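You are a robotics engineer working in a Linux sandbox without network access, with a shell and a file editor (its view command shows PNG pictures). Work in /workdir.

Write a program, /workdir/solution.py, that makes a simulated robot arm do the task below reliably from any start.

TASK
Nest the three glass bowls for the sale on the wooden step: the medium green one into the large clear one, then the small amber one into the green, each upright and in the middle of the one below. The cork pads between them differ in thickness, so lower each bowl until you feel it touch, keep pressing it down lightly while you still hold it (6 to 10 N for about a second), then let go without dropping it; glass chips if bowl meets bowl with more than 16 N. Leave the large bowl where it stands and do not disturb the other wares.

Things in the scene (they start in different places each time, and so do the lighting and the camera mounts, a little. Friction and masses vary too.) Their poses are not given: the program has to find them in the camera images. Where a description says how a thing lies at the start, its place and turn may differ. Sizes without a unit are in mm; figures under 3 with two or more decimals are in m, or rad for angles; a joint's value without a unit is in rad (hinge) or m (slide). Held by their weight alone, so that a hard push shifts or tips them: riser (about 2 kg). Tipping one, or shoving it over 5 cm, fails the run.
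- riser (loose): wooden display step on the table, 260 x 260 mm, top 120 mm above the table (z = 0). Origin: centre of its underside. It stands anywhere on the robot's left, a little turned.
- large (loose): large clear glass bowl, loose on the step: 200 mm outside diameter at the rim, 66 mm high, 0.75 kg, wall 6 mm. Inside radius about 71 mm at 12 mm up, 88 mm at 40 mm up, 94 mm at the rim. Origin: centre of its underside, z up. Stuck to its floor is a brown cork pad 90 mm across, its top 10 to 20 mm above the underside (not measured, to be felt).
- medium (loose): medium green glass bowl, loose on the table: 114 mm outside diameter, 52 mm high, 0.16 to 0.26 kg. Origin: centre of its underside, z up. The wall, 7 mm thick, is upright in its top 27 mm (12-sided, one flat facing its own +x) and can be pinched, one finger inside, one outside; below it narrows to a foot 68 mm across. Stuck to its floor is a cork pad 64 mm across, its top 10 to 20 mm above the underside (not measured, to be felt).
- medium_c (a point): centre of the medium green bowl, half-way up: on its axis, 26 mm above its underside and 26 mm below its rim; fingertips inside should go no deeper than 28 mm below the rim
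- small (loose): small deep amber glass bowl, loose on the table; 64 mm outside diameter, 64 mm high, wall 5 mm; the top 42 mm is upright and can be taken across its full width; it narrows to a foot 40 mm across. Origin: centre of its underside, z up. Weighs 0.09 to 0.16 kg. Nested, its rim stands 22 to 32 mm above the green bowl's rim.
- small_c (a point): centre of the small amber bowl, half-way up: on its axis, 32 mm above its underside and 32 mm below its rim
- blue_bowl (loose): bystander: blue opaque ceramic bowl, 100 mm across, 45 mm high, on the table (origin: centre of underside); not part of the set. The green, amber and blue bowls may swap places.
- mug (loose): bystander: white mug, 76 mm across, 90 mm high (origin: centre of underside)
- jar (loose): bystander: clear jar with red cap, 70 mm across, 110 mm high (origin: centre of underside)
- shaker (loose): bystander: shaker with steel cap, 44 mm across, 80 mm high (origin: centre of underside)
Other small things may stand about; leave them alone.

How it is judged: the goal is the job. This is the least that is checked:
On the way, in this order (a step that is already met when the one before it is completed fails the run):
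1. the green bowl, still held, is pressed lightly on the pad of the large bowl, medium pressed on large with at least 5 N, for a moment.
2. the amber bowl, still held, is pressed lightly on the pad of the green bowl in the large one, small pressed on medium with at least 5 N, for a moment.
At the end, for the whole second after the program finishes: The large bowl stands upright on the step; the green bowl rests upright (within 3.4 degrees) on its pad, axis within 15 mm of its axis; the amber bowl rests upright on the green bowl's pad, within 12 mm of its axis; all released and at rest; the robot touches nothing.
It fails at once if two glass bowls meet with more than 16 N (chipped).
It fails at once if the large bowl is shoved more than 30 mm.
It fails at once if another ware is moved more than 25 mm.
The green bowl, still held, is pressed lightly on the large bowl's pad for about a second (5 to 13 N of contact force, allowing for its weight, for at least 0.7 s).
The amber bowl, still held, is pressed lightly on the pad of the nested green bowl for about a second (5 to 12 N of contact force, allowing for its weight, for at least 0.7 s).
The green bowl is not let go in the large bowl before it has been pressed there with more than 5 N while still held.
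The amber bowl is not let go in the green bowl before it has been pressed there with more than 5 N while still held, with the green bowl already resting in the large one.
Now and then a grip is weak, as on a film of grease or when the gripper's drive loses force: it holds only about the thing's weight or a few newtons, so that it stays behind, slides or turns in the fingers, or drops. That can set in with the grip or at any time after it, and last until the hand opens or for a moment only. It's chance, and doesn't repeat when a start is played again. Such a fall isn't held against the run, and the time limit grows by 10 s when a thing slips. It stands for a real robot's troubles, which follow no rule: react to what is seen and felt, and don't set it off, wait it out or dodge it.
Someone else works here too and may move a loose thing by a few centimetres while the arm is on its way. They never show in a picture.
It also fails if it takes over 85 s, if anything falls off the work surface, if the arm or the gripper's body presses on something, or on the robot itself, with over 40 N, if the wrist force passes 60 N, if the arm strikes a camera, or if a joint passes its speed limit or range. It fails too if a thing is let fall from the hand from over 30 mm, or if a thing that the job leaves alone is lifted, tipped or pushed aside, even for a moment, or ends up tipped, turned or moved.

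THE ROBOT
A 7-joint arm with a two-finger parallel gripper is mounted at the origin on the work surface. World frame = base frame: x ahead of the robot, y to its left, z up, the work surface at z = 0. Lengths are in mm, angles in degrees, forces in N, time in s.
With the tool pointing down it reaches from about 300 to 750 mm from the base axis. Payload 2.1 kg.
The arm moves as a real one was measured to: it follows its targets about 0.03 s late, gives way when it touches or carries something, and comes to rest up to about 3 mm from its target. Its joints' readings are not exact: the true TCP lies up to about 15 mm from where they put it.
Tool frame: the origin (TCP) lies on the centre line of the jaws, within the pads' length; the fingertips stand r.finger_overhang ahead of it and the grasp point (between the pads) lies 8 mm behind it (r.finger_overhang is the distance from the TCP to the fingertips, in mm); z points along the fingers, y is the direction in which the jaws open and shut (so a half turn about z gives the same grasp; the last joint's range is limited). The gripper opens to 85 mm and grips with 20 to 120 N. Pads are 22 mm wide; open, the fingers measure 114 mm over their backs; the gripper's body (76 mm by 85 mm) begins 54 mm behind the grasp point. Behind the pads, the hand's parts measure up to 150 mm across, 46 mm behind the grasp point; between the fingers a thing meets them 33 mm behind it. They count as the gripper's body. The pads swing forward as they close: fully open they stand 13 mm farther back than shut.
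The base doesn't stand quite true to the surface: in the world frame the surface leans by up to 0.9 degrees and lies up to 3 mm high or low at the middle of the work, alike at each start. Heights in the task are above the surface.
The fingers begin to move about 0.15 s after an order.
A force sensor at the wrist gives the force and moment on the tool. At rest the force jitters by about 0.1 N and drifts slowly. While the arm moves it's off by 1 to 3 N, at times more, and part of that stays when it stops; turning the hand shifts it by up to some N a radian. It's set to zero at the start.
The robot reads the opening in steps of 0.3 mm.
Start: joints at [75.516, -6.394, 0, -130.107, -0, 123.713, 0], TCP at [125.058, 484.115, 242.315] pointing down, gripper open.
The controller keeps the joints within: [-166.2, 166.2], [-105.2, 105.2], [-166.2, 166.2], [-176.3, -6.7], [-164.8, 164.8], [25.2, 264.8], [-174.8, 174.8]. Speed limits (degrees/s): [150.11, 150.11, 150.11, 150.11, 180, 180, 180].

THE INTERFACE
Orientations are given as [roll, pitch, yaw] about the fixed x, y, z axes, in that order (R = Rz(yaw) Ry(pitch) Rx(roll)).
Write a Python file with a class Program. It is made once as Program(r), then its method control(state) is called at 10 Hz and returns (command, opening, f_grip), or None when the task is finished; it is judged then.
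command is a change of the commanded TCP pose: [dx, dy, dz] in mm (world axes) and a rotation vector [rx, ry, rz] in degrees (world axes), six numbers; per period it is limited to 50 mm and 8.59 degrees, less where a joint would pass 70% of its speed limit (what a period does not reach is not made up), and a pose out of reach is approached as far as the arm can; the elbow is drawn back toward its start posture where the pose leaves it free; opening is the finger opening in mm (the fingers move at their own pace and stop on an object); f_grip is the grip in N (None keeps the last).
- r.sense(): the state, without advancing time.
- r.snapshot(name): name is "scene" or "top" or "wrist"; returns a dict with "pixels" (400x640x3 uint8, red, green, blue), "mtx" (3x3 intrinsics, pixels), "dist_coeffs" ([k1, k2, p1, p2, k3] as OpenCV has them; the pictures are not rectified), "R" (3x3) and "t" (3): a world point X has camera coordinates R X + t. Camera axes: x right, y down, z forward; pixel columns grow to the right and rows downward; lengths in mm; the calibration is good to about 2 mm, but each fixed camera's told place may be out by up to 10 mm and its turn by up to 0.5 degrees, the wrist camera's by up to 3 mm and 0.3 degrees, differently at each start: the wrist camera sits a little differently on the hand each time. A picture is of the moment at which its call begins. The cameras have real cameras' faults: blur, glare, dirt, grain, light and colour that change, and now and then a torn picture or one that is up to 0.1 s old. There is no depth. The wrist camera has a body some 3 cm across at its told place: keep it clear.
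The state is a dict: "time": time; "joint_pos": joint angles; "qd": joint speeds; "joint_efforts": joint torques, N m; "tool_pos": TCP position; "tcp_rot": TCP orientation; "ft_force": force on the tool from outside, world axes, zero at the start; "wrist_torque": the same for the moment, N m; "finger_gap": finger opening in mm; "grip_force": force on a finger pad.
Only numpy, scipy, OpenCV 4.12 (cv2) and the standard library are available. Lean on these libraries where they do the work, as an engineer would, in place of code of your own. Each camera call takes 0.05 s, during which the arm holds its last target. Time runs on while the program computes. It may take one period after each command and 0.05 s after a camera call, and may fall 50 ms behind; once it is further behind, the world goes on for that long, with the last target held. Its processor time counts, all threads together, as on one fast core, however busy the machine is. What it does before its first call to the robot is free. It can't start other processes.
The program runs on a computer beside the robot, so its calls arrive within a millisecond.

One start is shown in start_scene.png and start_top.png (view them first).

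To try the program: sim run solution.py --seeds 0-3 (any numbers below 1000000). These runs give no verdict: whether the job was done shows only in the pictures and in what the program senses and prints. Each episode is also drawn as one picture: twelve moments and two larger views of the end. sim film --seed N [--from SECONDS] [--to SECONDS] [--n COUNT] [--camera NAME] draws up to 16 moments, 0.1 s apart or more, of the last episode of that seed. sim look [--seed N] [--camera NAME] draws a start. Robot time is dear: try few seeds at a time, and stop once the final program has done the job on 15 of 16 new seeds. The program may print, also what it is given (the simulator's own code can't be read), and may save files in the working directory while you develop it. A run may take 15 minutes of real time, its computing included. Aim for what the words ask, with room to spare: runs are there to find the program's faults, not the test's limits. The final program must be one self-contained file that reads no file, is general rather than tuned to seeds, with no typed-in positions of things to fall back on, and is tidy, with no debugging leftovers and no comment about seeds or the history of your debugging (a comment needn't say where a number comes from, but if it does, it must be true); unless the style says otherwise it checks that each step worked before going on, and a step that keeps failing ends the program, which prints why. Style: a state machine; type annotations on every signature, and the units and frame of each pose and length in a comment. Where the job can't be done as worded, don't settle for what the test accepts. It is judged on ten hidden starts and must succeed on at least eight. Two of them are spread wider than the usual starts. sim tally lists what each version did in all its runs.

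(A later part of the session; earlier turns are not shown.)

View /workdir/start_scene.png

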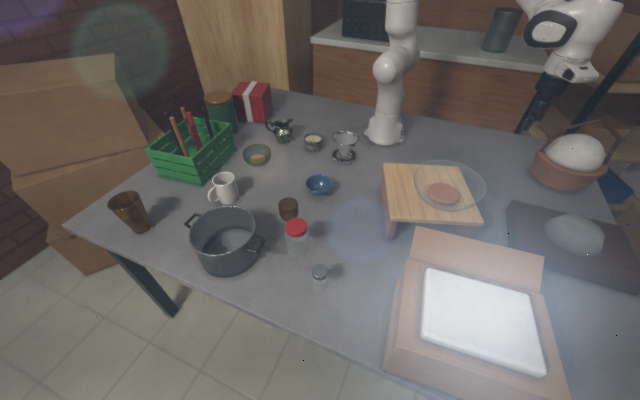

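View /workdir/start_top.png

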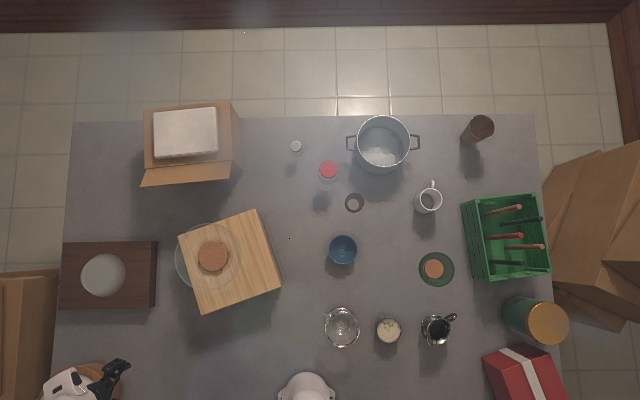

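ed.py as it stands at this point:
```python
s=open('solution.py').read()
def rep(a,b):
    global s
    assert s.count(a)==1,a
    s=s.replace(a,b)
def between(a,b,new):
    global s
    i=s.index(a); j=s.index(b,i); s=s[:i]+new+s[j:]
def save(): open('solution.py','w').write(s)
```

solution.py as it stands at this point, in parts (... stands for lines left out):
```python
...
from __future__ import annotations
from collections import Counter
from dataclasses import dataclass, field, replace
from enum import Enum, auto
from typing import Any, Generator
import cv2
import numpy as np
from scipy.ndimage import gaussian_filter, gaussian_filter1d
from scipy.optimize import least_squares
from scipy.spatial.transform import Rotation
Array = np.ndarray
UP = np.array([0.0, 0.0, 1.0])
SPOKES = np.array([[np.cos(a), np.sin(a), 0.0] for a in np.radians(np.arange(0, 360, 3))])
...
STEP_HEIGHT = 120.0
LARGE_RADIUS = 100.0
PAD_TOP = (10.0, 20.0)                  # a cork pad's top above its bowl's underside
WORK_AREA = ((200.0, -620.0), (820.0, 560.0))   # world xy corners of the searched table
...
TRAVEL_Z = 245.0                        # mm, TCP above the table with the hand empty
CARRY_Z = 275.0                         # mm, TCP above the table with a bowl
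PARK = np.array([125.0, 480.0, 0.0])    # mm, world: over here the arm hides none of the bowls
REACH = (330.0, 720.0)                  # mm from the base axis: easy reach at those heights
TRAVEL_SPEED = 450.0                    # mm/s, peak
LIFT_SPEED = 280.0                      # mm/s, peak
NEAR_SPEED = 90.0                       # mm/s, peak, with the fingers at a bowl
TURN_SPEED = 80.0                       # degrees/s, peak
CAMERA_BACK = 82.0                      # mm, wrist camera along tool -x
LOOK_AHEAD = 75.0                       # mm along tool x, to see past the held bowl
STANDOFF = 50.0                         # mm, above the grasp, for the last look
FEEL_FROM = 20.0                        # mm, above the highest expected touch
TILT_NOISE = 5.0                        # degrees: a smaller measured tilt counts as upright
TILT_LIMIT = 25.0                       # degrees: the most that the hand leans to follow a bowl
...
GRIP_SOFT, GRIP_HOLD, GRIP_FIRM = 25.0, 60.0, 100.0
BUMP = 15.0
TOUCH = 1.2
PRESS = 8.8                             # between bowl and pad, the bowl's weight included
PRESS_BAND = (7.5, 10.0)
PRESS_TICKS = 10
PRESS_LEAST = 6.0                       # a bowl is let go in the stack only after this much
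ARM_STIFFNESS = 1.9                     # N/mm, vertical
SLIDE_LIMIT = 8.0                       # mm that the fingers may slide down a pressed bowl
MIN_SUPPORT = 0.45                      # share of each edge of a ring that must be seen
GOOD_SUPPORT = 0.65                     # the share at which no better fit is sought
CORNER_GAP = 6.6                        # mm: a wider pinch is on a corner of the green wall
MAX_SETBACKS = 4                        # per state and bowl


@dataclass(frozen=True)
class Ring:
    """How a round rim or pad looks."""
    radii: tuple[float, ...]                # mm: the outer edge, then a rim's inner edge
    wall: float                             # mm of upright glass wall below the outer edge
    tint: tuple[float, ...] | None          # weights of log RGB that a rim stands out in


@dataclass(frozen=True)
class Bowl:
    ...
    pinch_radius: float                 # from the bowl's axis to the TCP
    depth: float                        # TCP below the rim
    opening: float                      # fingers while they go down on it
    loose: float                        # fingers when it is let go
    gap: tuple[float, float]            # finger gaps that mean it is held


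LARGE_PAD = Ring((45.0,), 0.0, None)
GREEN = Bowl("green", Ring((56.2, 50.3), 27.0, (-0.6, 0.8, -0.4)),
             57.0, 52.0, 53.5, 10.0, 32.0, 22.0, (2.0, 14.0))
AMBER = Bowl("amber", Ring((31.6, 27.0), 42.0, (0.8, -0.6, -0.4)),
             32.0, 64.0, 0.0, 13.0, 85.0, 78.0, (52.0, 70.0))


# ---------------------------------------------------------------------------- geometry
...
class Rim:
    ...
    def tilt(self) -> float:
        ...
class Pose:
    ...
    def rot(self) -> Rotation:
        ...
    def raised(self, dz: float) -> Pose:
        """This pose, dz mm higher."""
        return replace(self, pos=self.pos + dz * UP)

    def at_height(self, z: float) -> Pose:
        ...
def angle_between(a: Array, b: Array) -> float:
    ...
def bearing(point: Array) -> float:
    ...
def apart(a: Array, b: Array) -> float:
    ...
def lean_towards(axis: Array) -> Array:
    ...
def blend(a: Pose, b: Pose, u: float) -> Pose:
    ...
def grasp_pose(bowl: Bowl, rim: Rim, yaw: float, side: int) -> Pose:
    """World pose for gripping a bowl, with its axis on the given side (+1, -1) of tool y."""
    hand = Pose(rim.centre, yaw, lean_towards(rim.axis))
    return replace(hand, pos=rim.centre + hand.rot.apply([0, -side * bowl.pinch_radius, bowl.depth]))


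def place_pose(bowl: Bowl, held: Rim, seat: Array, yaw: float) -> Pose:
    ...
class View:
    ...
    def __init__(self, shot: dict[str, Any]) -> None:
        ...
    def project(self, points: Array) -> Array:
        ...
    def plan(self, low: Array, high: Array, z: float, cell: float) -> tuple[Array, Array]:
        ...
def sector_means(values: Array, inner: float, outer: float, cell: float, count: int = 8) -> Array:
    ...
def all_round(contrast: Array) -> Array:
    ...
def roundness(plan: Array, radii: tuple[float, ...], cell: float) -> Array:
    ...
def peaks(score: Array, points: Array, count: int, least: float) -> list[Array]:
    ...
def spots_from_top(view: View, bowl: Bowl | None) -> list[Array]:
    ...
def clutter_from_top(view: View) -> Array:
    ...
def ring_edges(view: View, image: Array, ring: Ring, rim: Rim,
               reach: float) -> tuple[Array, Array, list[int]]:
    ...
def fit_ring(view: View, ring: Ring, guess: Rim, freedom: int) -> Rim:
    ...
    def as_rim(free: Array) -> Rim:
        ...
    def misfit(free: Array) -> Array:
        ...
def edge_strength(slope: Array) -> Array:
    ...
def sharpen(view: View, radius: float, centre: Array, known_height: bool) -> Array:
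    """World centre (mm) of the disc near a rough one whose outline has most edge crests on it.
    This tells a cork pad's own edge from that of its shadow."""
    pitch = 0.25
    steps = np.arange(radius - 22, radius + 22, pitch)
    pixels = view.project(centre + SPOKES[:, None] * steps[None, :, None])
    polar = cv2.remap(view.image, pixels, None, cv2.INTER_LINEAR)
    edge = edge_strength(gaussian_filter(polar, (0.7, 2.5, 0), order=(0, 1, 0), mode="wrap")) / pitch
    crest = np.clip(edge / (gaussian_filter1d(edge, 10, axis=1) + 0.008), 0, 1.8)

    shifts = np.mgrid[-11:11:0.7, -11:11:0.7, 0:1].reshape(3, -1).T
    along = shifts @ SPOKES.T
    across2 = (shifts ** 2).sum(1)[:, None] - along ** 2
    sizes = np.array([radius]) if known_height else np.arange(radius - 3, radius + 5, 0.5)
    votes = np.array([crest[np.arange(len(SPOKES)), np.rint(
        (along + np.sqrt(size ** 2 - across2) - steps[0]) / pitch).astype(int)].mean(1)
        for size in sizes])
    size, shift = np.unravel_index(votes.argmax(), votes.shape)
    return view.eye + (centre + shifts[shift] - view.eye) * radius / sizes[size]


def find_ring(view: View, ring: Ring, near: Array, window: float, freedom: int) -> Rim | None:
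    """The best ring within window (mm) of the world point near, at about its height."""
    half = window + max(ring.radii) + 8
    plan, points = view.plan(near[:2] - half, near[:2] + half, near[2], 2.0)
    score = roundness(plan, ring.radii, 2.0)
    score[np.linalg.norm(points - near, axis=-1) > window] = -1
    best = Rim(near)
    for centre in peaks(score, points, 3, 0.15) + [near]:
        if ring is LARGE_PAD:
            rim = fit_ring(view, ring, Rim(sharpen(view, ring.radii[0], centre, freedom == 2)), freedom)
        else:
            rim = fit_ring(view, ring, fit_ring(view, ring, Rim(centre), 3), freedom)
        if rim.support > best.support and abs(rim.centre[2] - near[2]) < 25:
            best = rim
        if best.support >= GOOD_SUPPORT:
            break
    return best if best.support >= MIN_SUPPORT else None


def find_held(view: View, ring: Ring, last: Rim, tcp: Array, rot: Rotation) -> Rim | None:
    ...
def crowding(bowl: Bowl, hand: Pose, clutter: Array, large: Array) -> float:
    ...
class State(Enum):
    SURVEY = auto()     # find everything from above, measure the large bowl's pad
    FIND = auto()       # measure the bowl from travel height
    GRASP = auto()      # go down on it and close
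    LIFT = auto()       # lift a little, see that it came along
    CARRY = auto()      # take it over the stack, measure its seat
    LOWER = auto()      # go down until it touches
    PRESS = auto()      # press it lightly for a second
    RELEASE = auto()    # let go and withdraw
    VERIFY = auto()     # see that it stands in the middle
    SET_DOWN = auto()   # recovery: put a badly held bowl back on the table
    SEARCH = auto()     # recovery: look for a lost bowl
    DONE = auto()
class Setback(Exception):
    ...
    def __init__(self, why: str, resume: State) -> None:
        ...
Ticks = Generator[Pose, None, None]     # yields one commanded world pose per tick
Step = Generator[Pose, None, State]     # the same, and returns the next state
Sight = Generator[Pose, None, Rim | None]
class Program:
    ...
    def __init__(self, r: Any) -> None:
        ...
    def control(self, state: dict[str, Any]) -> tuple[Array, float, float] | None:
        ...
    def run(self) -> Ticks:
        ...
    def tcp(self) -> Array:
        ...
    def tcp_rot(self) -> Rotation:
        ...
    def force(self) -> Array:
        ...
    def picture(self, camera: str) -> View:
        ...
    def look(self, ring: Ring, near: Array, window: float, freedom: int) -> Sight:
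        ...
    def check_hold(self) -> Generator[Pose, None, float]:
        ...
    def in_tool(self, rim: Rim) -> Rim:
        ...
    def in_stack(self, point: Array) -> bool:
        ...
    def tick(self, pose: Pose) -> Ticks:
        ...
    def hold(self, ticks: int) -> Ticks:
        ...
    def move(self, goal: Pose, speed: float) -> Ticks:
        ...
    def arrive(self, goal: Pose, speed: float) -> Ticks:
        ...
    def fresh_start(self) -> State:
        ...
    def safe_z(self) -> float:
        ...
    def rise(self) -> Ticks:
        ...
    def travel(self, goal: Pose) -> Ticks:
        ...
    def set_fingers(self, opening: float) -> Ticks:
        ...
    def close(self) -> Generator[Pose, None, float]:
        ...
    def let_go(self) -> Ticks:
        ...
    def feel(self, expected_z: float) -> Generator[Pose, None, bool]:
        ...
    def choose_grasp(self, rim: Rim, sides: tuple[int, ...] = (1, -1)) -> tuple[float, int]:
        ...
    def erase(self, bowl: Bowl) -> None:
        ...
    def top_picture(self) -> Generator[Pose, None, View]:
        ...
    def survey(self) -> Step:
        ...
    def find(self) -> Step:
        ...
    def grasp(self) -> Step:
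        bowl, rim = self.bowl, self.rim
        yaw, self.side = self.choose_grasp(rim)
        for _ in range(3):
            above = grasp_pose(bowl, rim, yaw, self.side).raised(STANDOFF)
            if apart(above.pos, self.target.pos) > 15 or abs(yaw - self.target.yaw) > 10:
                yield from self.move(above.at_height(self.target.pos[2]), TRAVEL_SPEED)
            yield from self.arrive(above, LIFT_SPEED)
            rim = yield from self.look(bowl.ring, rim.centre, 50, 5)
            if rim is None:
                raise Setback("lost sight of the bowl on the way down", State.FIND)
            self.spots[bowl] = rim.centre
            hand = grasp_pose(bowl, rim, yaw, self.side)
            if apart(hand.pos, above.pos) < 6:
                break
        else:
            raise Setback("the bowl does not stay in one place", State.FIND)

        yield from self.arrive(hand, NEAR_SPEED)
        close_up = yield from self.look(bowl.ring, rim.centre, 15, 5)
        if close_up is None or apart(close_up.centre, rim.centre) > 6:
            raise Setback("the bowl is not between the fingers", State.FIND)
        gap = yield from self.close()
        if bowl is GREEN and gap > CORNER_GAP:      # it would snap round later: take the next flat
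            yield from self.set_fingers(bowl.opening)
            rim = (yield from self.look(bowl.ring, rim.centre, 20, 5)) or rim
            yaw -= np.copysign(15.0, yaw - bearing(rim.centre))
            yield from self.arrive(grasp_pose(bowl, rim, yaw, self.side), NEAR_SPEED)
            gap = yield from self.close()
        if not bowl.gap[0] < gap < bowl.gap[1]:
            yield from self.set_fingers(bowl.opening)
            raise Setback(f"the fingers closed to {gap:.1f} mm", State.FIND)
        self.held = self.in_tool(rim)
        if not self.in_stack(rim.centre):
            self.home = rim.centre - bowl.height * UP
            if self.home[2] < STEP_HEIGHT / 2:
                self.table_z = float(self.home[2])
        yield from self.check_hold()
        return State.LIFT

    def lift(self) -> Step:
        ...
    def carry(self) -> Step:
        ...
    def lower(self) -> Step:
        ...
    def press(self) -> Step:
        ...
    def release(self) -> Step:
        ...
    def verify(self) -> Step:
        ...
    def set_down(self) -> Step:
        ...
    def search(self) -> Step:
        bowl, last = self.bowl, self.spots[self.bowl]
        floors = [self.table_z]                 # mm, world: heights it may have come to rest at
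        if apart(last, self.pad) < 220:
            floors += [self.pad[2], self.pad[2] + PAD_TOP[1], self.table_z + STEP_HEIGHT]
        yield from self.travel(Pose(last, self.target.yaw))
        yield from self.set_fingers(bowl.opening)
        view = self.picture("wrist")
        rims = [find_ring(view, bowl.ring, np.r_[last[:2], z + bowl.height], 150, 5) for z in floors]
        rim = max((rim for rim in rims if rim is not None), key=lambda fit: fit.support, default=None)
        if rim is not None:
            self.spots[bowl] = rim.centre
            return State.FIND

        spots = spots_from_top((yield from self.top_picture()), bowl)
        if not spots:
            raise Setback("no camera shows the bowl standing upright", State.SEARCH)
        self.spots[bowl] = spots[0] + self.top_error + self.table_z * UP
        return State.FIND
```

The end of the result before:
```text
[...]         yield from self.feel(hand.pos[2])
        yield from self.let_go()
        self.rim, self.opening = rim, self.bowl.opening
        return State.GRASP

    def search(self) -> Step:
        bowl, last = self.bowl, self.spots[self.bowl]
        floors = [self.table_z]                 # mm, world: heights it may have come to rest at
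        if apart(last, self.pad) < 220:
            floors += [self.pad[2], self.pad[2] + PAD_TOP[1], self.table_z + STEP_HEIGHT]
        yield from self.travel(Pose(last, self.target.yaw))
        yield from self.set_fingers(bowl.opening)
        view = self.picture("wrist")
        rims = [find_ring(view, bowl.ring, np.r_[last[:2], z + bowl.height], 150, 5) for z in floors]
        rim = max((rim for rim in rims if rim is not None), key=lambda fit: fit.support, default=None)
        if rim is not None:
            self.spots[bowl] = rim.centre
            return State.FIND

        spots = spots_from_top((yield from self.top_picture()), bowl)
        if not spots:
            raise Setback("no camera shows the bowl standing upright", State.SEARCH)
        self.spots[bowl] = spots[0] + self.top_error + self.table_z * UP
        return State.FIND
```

```bash
cd /workdir; python3 - <<'E'
import ed; from ed import *
rep('''        if bowl is GREEN and gap > CORNER_GAP:      # it would snap round later: take the next flat
''','''        if bowl is GREEN and gap > CORNER_GAP and not self.in_stack(rim.centre):
            # From a corner the bowl would snap round on the way: take the flat beside it.
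''')
rep('''    return replace(hand, pos=rim.centre + hand.rot.apply([0, -side * bowl.pinch_radius, bowl.depth]))''','''    offset = hand.rot.apply([0, -side * bowl.pinch_radius, bowl.depth])
    return replace(hand, pos=rim.centre + offset)''')
rep('''    edge = edge_strength(gaussian_filter(polar, (0.7, 2.5, 0), order=(0, 1, 0), mode="wrap")) / pitch''','''    slope = gaussian_filter(polar, (0.7, 2.5, 0), order=(0, 1, 0), mode="wrap") / pitch
    edge = edge_strength(slope)''')
rep('''            rim = fit_ring(view, ring, Rim(sharpen(view, ring.radii[0], centre, freedom == 2)), freedom)
        else:
            rim = fit_ring(view, ring, fit_ring(view, ring, Rim(centre), 3), freedom)
''','''            guess = Rim(sharpen(view, ring.radii[0], centre, known_height=freedom == 2))
        else:
            guess = fit_ring(view, ring, Rim(centre), 3)
        rim = fit_ring(view, ring, guess, freedom)
''')
between('        rims = [find_ring(view','        spots = spots_from_top((','''        fits = [find_ring(view, bowl.ring, np.r_[last[:2], z + bowl.height], 150, 5)
                for z in floors]
        if any(fits):
            self.spots[bowl] = max(filter(None, fits), key=lambda fit: fit.support).centre
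            return State.FIND

''')
between('GREEN = Bowl(','\n\n# -----','''GREEN = Bowl("green", Ring(radii=(56.2, 50.3), wall=27.0, tint=(-0.6, 0.8, -0.4)),
             radius=57.0, height=52.0, pinch_radius=53.5, depth=10.0,
             opening=32.0, loose=22.0, gap=(2.0, 14.0))
AMBER = Bowl("amber", Ring(radii=(31.6, 27.0), wall=42.0, tint=(0.8, -0.6, -0.4)),
             radius=32.0, height=64.0, pinch_radius=0.0, depth=13.0,
             opening=85.0, loose=78.0, gap=(52.0, 70.0))
''')
rep('Ring((45.0,), 0.0, None)','Ring(radii=(45.0,), wall=0.0, tint=None)')
rep("# mm: the outer edge, then a rim's inner edge","# mm, as seen: outer edge, then a rim's inner edge")
rep('"""This pose, dz mm higher."""','"""This pose, dz mm higher in the world."""')
save()
E
sed -n 312,660p solution.py; wc -l solution.py
cat > t15.py <<'E'
import pickle,glob,numpy as np
for f in sorted(glob.glob('d/ex_*'))[8:]:
    L,S=pickle.load(open(f,'rb')); o=''
    for i in range(1,len(L)-8):
        if L[i]['cur']=='release' and L[i-1]['cur']=='press':
            fr=L[i]['free']; F=np.array([l['ft_force'][2]-fr for l in L[i-30:i+8]]); T=np.array([l['time'] for l in L[i-30:i+8]])
            j=i+1
            while L[j+1]['cmd'][2]<=L[j]['cmd'][2]+1e-6: j+=1
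            o+=' | max %.1f t>6 %.1f after %.2f'%(F.max(),np.ptp(T[F>6]) if (F>6).any() else 0,np.mean([l['ft_force'][2]-fr for l in L[j-1:j+1]]))
    print(o)
E
python3 t15.py
```

```text
        inside = ((pixels > 1) & (pixels < np.array(image.shape[1::-1]) - 2)).all(axis=(1, 2))
        profile = cv2.remap(image, pixels, None, cv2.INTER_LINEAR)
        slope = gaussian_filter(profile, (0.8, 2.5, 0), order=(0, 1, 0),
                                mode=("wrap", "nearest", "nearest")) / pitch
        if ring.tint is None:
            slope = edge_strength(slope)
        else:
            slope = slope @ np.array(ring.tint) * (-1 if outer else 1)
        best = slope[:, margin:-margin].argmax(axis=1) + margin
        found = (inside & (best > margin) & (best < len(offsets) - margin - 1)
                 & (slope[each, best] > 0.012))
        rays.append(points[each, best][found] - view.eye)
        circles.append(np.c_[np.full(len(drop), radius), drop][found])
        in_view.append(int(inside.sum()))
    return np.vstack(rays), np.vstack(circles), in_view


def fit_ring(view: View, ring: Ring, guess: Rim, freedom: int) -> Rim:
    """Fit a ring of known size to the picture's edges, from a guess good to a few mm.
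    freedom is 2 for world xy only, 3 for height too, and 5 for tilt too."""
    image = cv2.GaussianBlur(view.image, (0, 0), 0.8)
    start = np.r_[guess.centre, guess.axis[:2] / guess.axis[2]]
    scale = np.array([1, 1, 1, 0.02, 0.02])[:freedom]

    def as_rim(free: Array) -> Rim:
        full = np.r_[free, start[freedom:], 1.0]
        return Rim(full[:3], full[3:] / np.linalg.norm(full[3:]))

    def misfit(free: Array) -> Array:
        rim = as_rim(free)
        centres = rim.centre - np.outer(circles[:, 1], rim.axis)
        hits = view.eye + rays * ((centres - view.eye) @ rim.axis / (rays @ rim.axis))[:, None]
        return np.linalg.norm(hits - centres, axis=1) - circles[:, 0]

    free = start[:freedom]
    for reach in ((5.0, 3.0, 2.0) if ring.wall else (1.6, 1.6)):
        rays, circles, in_view = ring_edges(view, image, ring, as_rim(free), reach)
        if len(rays) < 20:
            return replace(guess, support=0.0)
        free = least_squares(misfit, free, bounds=(free - 12 * scale, free + 12 * scale),
                             loss="cauchy", f_scale=0.15 * reach, x_scale=scale, max_nfev=12).x
    fitting = circles[np.abs(misfit(free)) < 0.6, 0]
    support = min(np.sum(fitting == radius) / max(count, len(SPOKES) / 2)
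                  for radius, count in zip(ring.radii, in_view))
    return replace(as_rim(free), support=float(support))


def edge_strength(slope: Array) -> Array:
    """Size of a log-colour slope; hue counts most, as grain and shadow change it least."""
    light = slope.mean(-1, keepdims=True)
    return np.sqrt(light[..., 0] ** 2 + 6 * ((slope - light) ** 2).sum(-1))


def sharpen(view: View, radius: float, centre: Array, known_height: bool) -> Array:
    """World centre (mm) of the disc near a rough one whose outline has most edge crests on it.
    This tells a cork pad's own edge from that of its shadow."""
    pitch = 0.25
    steps = np.arange(radius - 22, radius + 22, pitch)
    pixels = view.project(centre + SPOKES[:, None] * steps[None, :, None])
    polar = cv2.remap(view.image, pixels, None, cv2.INTER_LINEAR)
    slope = gaussian_filter(polar, (0.7, 2.5, 0), order=(0, 1, 0), mode="wrap") / pitch
    edge = edge_strength(slope)
    crest = np.clip(edge / (gaussian_filter1d(edge, 10, axis=1) + 0.008), 0, 1.8)

    shifts = np.mgrid[-11:11:0.7, -11:11:0.7, 0:1].reshape(3, -1).T
    along = shifts @ SPOKES.T
    across2 = (shifts ** 2).sum(1)[:, None] - along ** 2
    sizes = np.array([radius]) if known_height else np.arange(radius - 3, radius + 5, 0.5)
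    votes = np.array([crest[np.arange(len(SPOKES)), np.rint(
        (along + np.sqrt(size ** 2 - across2) - steps[0]) / pitch).astype(int)].mean(1)
        for size in sizes])
    size, shift = np.unravel_index(votes.argmax(), votes.shape)
    return view.eye + (centre + shifts[shift] - view.eye) * radius / sizes[size]


def find_ring(view: View, ring: Ring, near: Array, window: float, freedom: int) -> Rim | None:
    """The best ring within window (mm) of the world point near, at about its height."""
    half = window + max(ring.radii) + 8
    plan, points = view.plan(near[:2] - half, near[:2] + half, near[2], 2.0)
    score = roundness(plan, ring.radii, 2.0)
    score[np.linalg.norm(points - near, axis=-1) > window] = -1
    best = Rim(near)
    for centre in peaks(score, points, 3, 0.15) + [near]:
        if ring is LARGE_PAD:
            guess = Rim(sharpen(view, ring.radii[0], centre, known_height=freedom == 2))
        else:
            guess = fit_ring(view, ring, Rim(centre), 3)
        rim = fit_ring(view, ring, guess, freedom)
        if rim.support > best.support and abs(rim.centre[2] - near[2]) < 25:
            best = rim
        if best.support >= GOOD_SUPPORT:
            break
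    return best if best.support >= MIN_SUPPORT else None


def find_held(view: View, ring: Ring, last: Rim, tcp: Array, rot: Rotation) -> Rim | None:
    """World rim of a held bowl, from its last rim in the tool frame and the world TCP pose;
    it may have slid or turned in the fingers since."""
    best = Rim(tcp)
    for slide in (0, 9):                                                    # mm
        for turn in np.vstack([np.zeros(3), 10 * np.eye(3), -10 * np.eye(3)]):  # degrees
            turned = rot * Rotation.from_rotvec(turn, degrees=True)
            guess = Rim(tcp + turned.apply(last.centre) - slide * UP, turned.apply(last.axis))
            best = max(best, fit_ring(view, ring, guess, 5), key=lambda fit: fit.support)
            if best.support >= GOOD_SUPPORT:
                return best
    return best if best.support >= MIN_SUPPORT + 0.1 else None


def crowding(bowl: Bowl, hand: Pose, clutter: Array, large: Array) -> float:
    """How hemmed in a grasp is by clutter (world xy, mm) and by the large bowl's rim."""
    local = hand.rot.inv().apply(np.c_[clutter - hand.pos[:2], np.zeros(len(clutter))])[:, :2]
    linkage = (22.0, 40.0 + 0.42 * bowl.opening)        # mm, half sizes along tool x and y
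    body = (38.0, 43.0)
    room = np.minimum(*(np.linalg.norm(np.maximum(np.abs(local) - half, 0), axis=1)
                        for half in (linkage, body)))
    camera = hand.pos + hand.rot.apply([-CAMERA_BACK, 0, 0])
    camera_room = max(apart(camera, large) - LARGE_RADIUS - 30, 0)
    under_camera = np.sum(np.linalg.norm(clutter - camera[:2], axis=1) < 30)
    return float(np.exp(-room / 14).sum() + 300 * np.exp(-camera_room / 14) + 0.02 * under_camera)


# ----------------------------------------------------------------------- state machine

class State(Enum):
    SURVEY = auto()     # find everything from above, measure the large bowl's pad
    FIND = auto()       # measure the bowl from travel height
    GRASP = auto()      # go down on it and close
    LIFT = auto()       # lift a little, see that it came along
    CARRY = auto()      # take it over the stack, measure its seat
    LOWER = auto()      # go down until it touches
    PRESS = auto()      # press it lightly for a second
    RELEASE = auto()    # let go and withdraw
    VERIFY = auto()     # see that it stands in the middle
    SET_DOWN = auto()   # recovery: put a badly held bowl back on the table
    SEARCH = auto()     # recovery: look for a lost bowl
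    DONE = auto()


class Setback(Exception):
    """A step did not work; resume is the state that deals with it."""

    def __init__(self, why: str, resume: State) -> None:
        super().__init__(why)
        self.resume = resume


Ticks = Generator[Pose, None, None]     # yields one commanded world pose per tick
Step = Generator[Pose, None, State]     # the same, and returns the next state
Sight = Generator[Pose, None, Rim | None]


class Program:
    """Runs one generator per state; each pose that it yields is one tick's command."""

    def __init__(self, r: Any) -> None:
        cv2.setNumThreads(1)
        self.robot = r
        self.machine = self.run()
        self.sensed: dict[str, Any] = {}
        self.target = Pose(np.zeros(3), 0.0)    # commanded TCP pose, world
        self.opening = 85.0                     # mm
        self.grip = GRIP_SOFT                   # N

        self.bowl = GREEN
        self.spots: dict[Bowl, Array] = {}      # mm, world: rim centres as last known
        self.clutter = np.empty((0, 2))         # mm, world xy: other things on the table
        self.top_error = np.zeros(3)            # mm, world: wrist camera's view less the top's
        self.table_z = 0.0                      # mm, world
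        self.pad = np.zeros(3)                  # mm, world: centre of the large pad's top
        self.rim = Rim(np.zeros(3))             # world: the bowl about to be gripped
        self.side = 1                           # the side of tool y that its axis is on
        self.held: Rim | None = None            # tool frame: the bowl in the hand
        self.home = np.zeros(3)                 # mm, world: where its foot stood on the table
        self.seat = np.zeros(3)                 # mm, world: highest place its foot may rest at
        self.free_force = 0.0                   # N, world z: sensor reading just before a touch
        self.floor_z = 0.0                      # mm, world: TCP height by which it must touch
        self.pressed = False                    # it has been pressed for the full second

    def control(self, state: dict[str, Any]) -> tuple[Array, float, float] | None:
        if not self.sensed:
            self.target = Pose(np.array(state["tool_pos"], float), float(state["tcp_rot"][2]))
        self.sensed = state
        pose = next(self.machine, None)
        if pose is None:
            return None
        turn = (pose.rot * self.target.rot.inv()).as_rotvec(degrees=True)
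        command = np.r_[pose.pos - self.target.pos, turn]
        self.target = pose
        return command, self.opening, self.grip

    def run(self) -> Ticks:
        steps = {State.SURVEY: self.survey, State.FIND: self.find, State.GRASP: self.grasp,
                 State.LIFT: self.lift, State.CARRY: self.carry, State.LOWER: self.lower,
                 State.PRESS: self.press, State.RELEASE: self.release,
                 State.VERIFY: self.verify, State.SET_DOWN: self.set_down,
                 State.SEARCH: self.search}
        setbacks: Counter[tuple[State, Bowl]] = Counter()
        state = State.SURVEY
        while state is not State.DONE:
            try:
                state = yield from steps[state]()
            except Setback as setback:
                print(f"{self.sensed['time']:.1f} s, {state.name}, {self.bowl.name}: {setback}")
                setbacks[state, self.bowl] += 1
                if setbacks[state, self.bowl] >= MAX_SETBACKS:
                    print(f"Stopped: {state.name} keeps failing: {setback}")
                    return
                state = setback.resume
        print("Both bowls are nested.")

    # ---- sensing

    @property
    def tcp(self) -> Array:
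        """Measured TCP position, world, mm."""
        return np.asarray(self.sensed["tool_pos"], float)

    @property
    def tcp_rot(self) -> Rotation:
        """Measured TCP orientation, world."""
        return Rotation.from_euler("xyz", self.sensed["tcp_rot"], degrees=True)

    @property
    def force(self) -> Array:
        """Force on the tool, world, N."""
        return np.asarray(self.sensed["ft_force"], float)

    def picture(self, camera: str) -> View:
        self.sensed = self.robot.sense()
        return View(self.robot.snapshot(camera))

    def look(self, ring: Ring, near: Array, window: float, freedom: int) -> Sight:
        """find_ring in the wrist camera; a poor picture is taken again."""
        best = None
        for _ in range(3):
            rim = find_ring(self.picture("wrist"), ring, near, window, freedom)
            if rim is not None and (best is None or rim.support > best.support):
                best = rim
            if best is not None and best.support >= GOOD_SUPPORT:
                break
            yield from self.hold(1)
        return best

    def check_hold(self) -> Generator[Pose, None, float]:
        """Measure the bowl in the hand anew; returns how far its rim has shifted there, mm."""
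        for _ in range(3):
            view = self.picture("wrist")
            rim = find_held(view, self.bowl.ring, self.held, self.tcp, self.tcp_rot)
            if rim is not None:
                before, self.held = self.held, self.in_tool(rim)
                return float(np.linalg.norm(self.held.centre - before.centre))
            yield from self.hold(1)
        raise Setback("the bowl does not sit in the hand as it did", State.SET_DOWN)

    def in_tool(self, rim: Rim) -> Rim:
        """A world rim in the tool frame."""
        back = self.tcp_rot.inv()
        return Rim(back.apply(rim.centre - self.tcp), back.apply(rim.axis), rim.support)

    def in_stack(self, point: Array) -> bool:
        """Whether a world point (mm) is within the large bowl."""
        return apart(point, self.pad) < LARGE_RADIUS and point[2] > self.pad[2]

    # ---- motion

    def tick(self, pose: Pose) -> Ticks:
        """Command a world pose for one tick, and see that a held bowl is still there."""
        yield pose
        if self.held is not None and self.sensed["finger_gap"] < self.bowl.gap[0]:
            self.spots[self.bowl] = self.tcp + self.tcp_rot.apply(self.held.centre)
            self.held = None
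            raise Setback("the bowl slipped out of the fingers", State.SEARCH)

    def hold(self, ticks: int) -> Ticks:
        for _ in range(ticks):
            yield from self.tick(self.target)

    def move(self, goal: Pose, speed: float) -> Ticks:
        """Go smoothly to a world pose at a peak speed in mm/s; back off from a bump."""
        start, force = self.target, self.force
        distance = np.linalg.norm(goal.pos - start.pos)
        turn = np.linalg.norm(np.r_[goal.yaw - start.yaw, goal.lean - start.lean])
        if distance < 0.5 and turn < 0.5:
            return
        seconds = max(np.pi / 2 * max(distance / speed, turn / TURN_SPEED), np.sqrt(distance / 400))
        ticks = int(np.ceil(10 * seconds))
        for i in range(1, ticks + 1):
            yield from self.tick(blend(start, goal, 0.5 - 0.5 * np.cos(np.pi * i / ticks)))
            if np.linalg.norm(self.force - force) > BUMP:
                yield from self.tick(replace(self.target, pos=self.tcp + 3 * UP))
                yield from self.hold(2)
                raise Setback("bumped into something", self.fresh_start())

    def arrive(self, goal: Pose, speed: float) -> Ticks:
        """move(), come to rest, and make up what the controller fell short by."""
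        for _ in range(2):
            yield from self.move(goal, speed)
            yield from self.hold(2)
            for _ in range(5):
                before = self.tcp
                yield from self.hold(1)
                if np.linalg.norm(self.tcp - before) < 0.6:
                    break
            lag = (self.tcp_rot * goal.rot.inv()).as_rotvec(degrees=True)[2]
            if np.linalg.norm(self.tcp - goal.pos) < 6 and abs(lag) < 2:
                return
            self.target = replace(goal, pos=self.tcp, yaw=goal.yaw + lag)
        raise Setback("the arm does not reach its pose", self.fresh_start())

    def fresh_start(self) -> State:
        """The state to go on from when a move has failed."""
        if not self.spots:
            return State.SURVEY
        return State.FIND if self.held is None else State.CARRY

    def safe_z(self) -> float:
        """World height (mm) at which the TCP may move across the table."""
        return self.table_z + (TRAVEL_Z if self.held is None else CARRY_Z)

    def rise(self) -> Ticks:
        """Go straight up to the safe height; a held bowl first steers clear of the large one."""
        if self.target.pos[2] > self.safe_z() - 15:
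            return
        if self.held is not None:
            centre = self.target.pos + self.target.rot.apply(self.held.centre)
            distance = apart(centre, self.pad)
            overlap = LARGE_RADIUS + self.bowl.radius + 15 - distance
            if overlap > 0 and centre[2] < self.table_z + STEP_HEIGHT:
                away = np.r_[(centre - self.pad)[:2] / distance * overlap, 40.0]
                yield from self.move(replace(self.target, pos=self.target.pos + away), NEAR_SPEED)
        yield from self.move(self.target.at_height(self.safe_z()), LIFT_SPEED)

    def travel(self, goal: Pose) -> Ticks:
        """Go to the safe height above a world pose, or as near as is in easy reach, and rest."""
        yield from self.rise()
        reach = np.hypot(*goal.pos[:2])
        goal = replace(goal, pos=goal.pos * np.clip(reach, *REACH) / reach)
        yield from self.arrive(goal.at_height(self.safe_z()), TRAVEL_SPEED)

    def set_fingers(self, opening: float) -> Ticks:
        """Order an opening (mm) and wait until the fingers stand still."""
        self.opening = opening
        yield from self.hold(3)
        for _ in range(15):
            before = self.sensed["finger_gap"]
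            yield from self.hold(1)
            if abs(self.sensed["finger_gap"] - before) < 0.5:
                return
937 solution.py
 | max 9.0 t>6 1.2 after 2.69 | max 9.5 t>6 1.0 after 1.16
 | max 8.9 t>6 1.1 after 2.48 | max 8.8 t>6 1.1 after 1.44
 | max 9.6 t>6 1.0 after 2.29 | max 9.5 t>6 1.0 after 1.18
 | max 8.9 t>6 1.1 after 2.59 | max 8.8 t>6 1.1 after 1.21
 | max 8.8 t>6 1.1 after 2.49 | max 8.8 t>6 1.0 after 0.87
 | max 8.8 t>6 1.1 after 2.30 | max 8.9 t>6 1.0 after 0.84
 | max 9.9 t>6 1.0 after 1.72 | max 9.8 t>6 1.1 after 1.44
 | max 9.0 t>6 1.1 after 2.19 | max 8.8 t>6 1.0 after 0.83
 | max 8.9 t>6 1.3 after 1.82
 | max 8.8 t>6 1.1 after 2.03 | max 8.8 t>6 1.0 after 1.04
 | max 8.8 t>6 1.2 after 2.04 | max 9.7 t>6 1.1 after 1.36
 | max 8.9 t>6 1.1 after 2.58 | max 8.9 t>6 1.2 after 1.05
 | max 8.8 t>6 1.1 after 1.87 | max 8.8 t>6 1.1 after 1.98 | max 9.0 t>6 1.2 after 1.43
 | max 9.1 t>6 1.0 after 2.61 | max 9.1 t>6 1.0 after 1.81
 | max 9.2 t>6 1.1 after 2.44 | max 9.7 t>6 1.0 after 0.95
 | max 9.1 t>6 1.2 after 1.90 | max 9.3 t>6 1.0 after 1.04
 | max 8.9 t>6 1.1 after 2.00 | max 8.9 t>6 1.1 after 0.83
```

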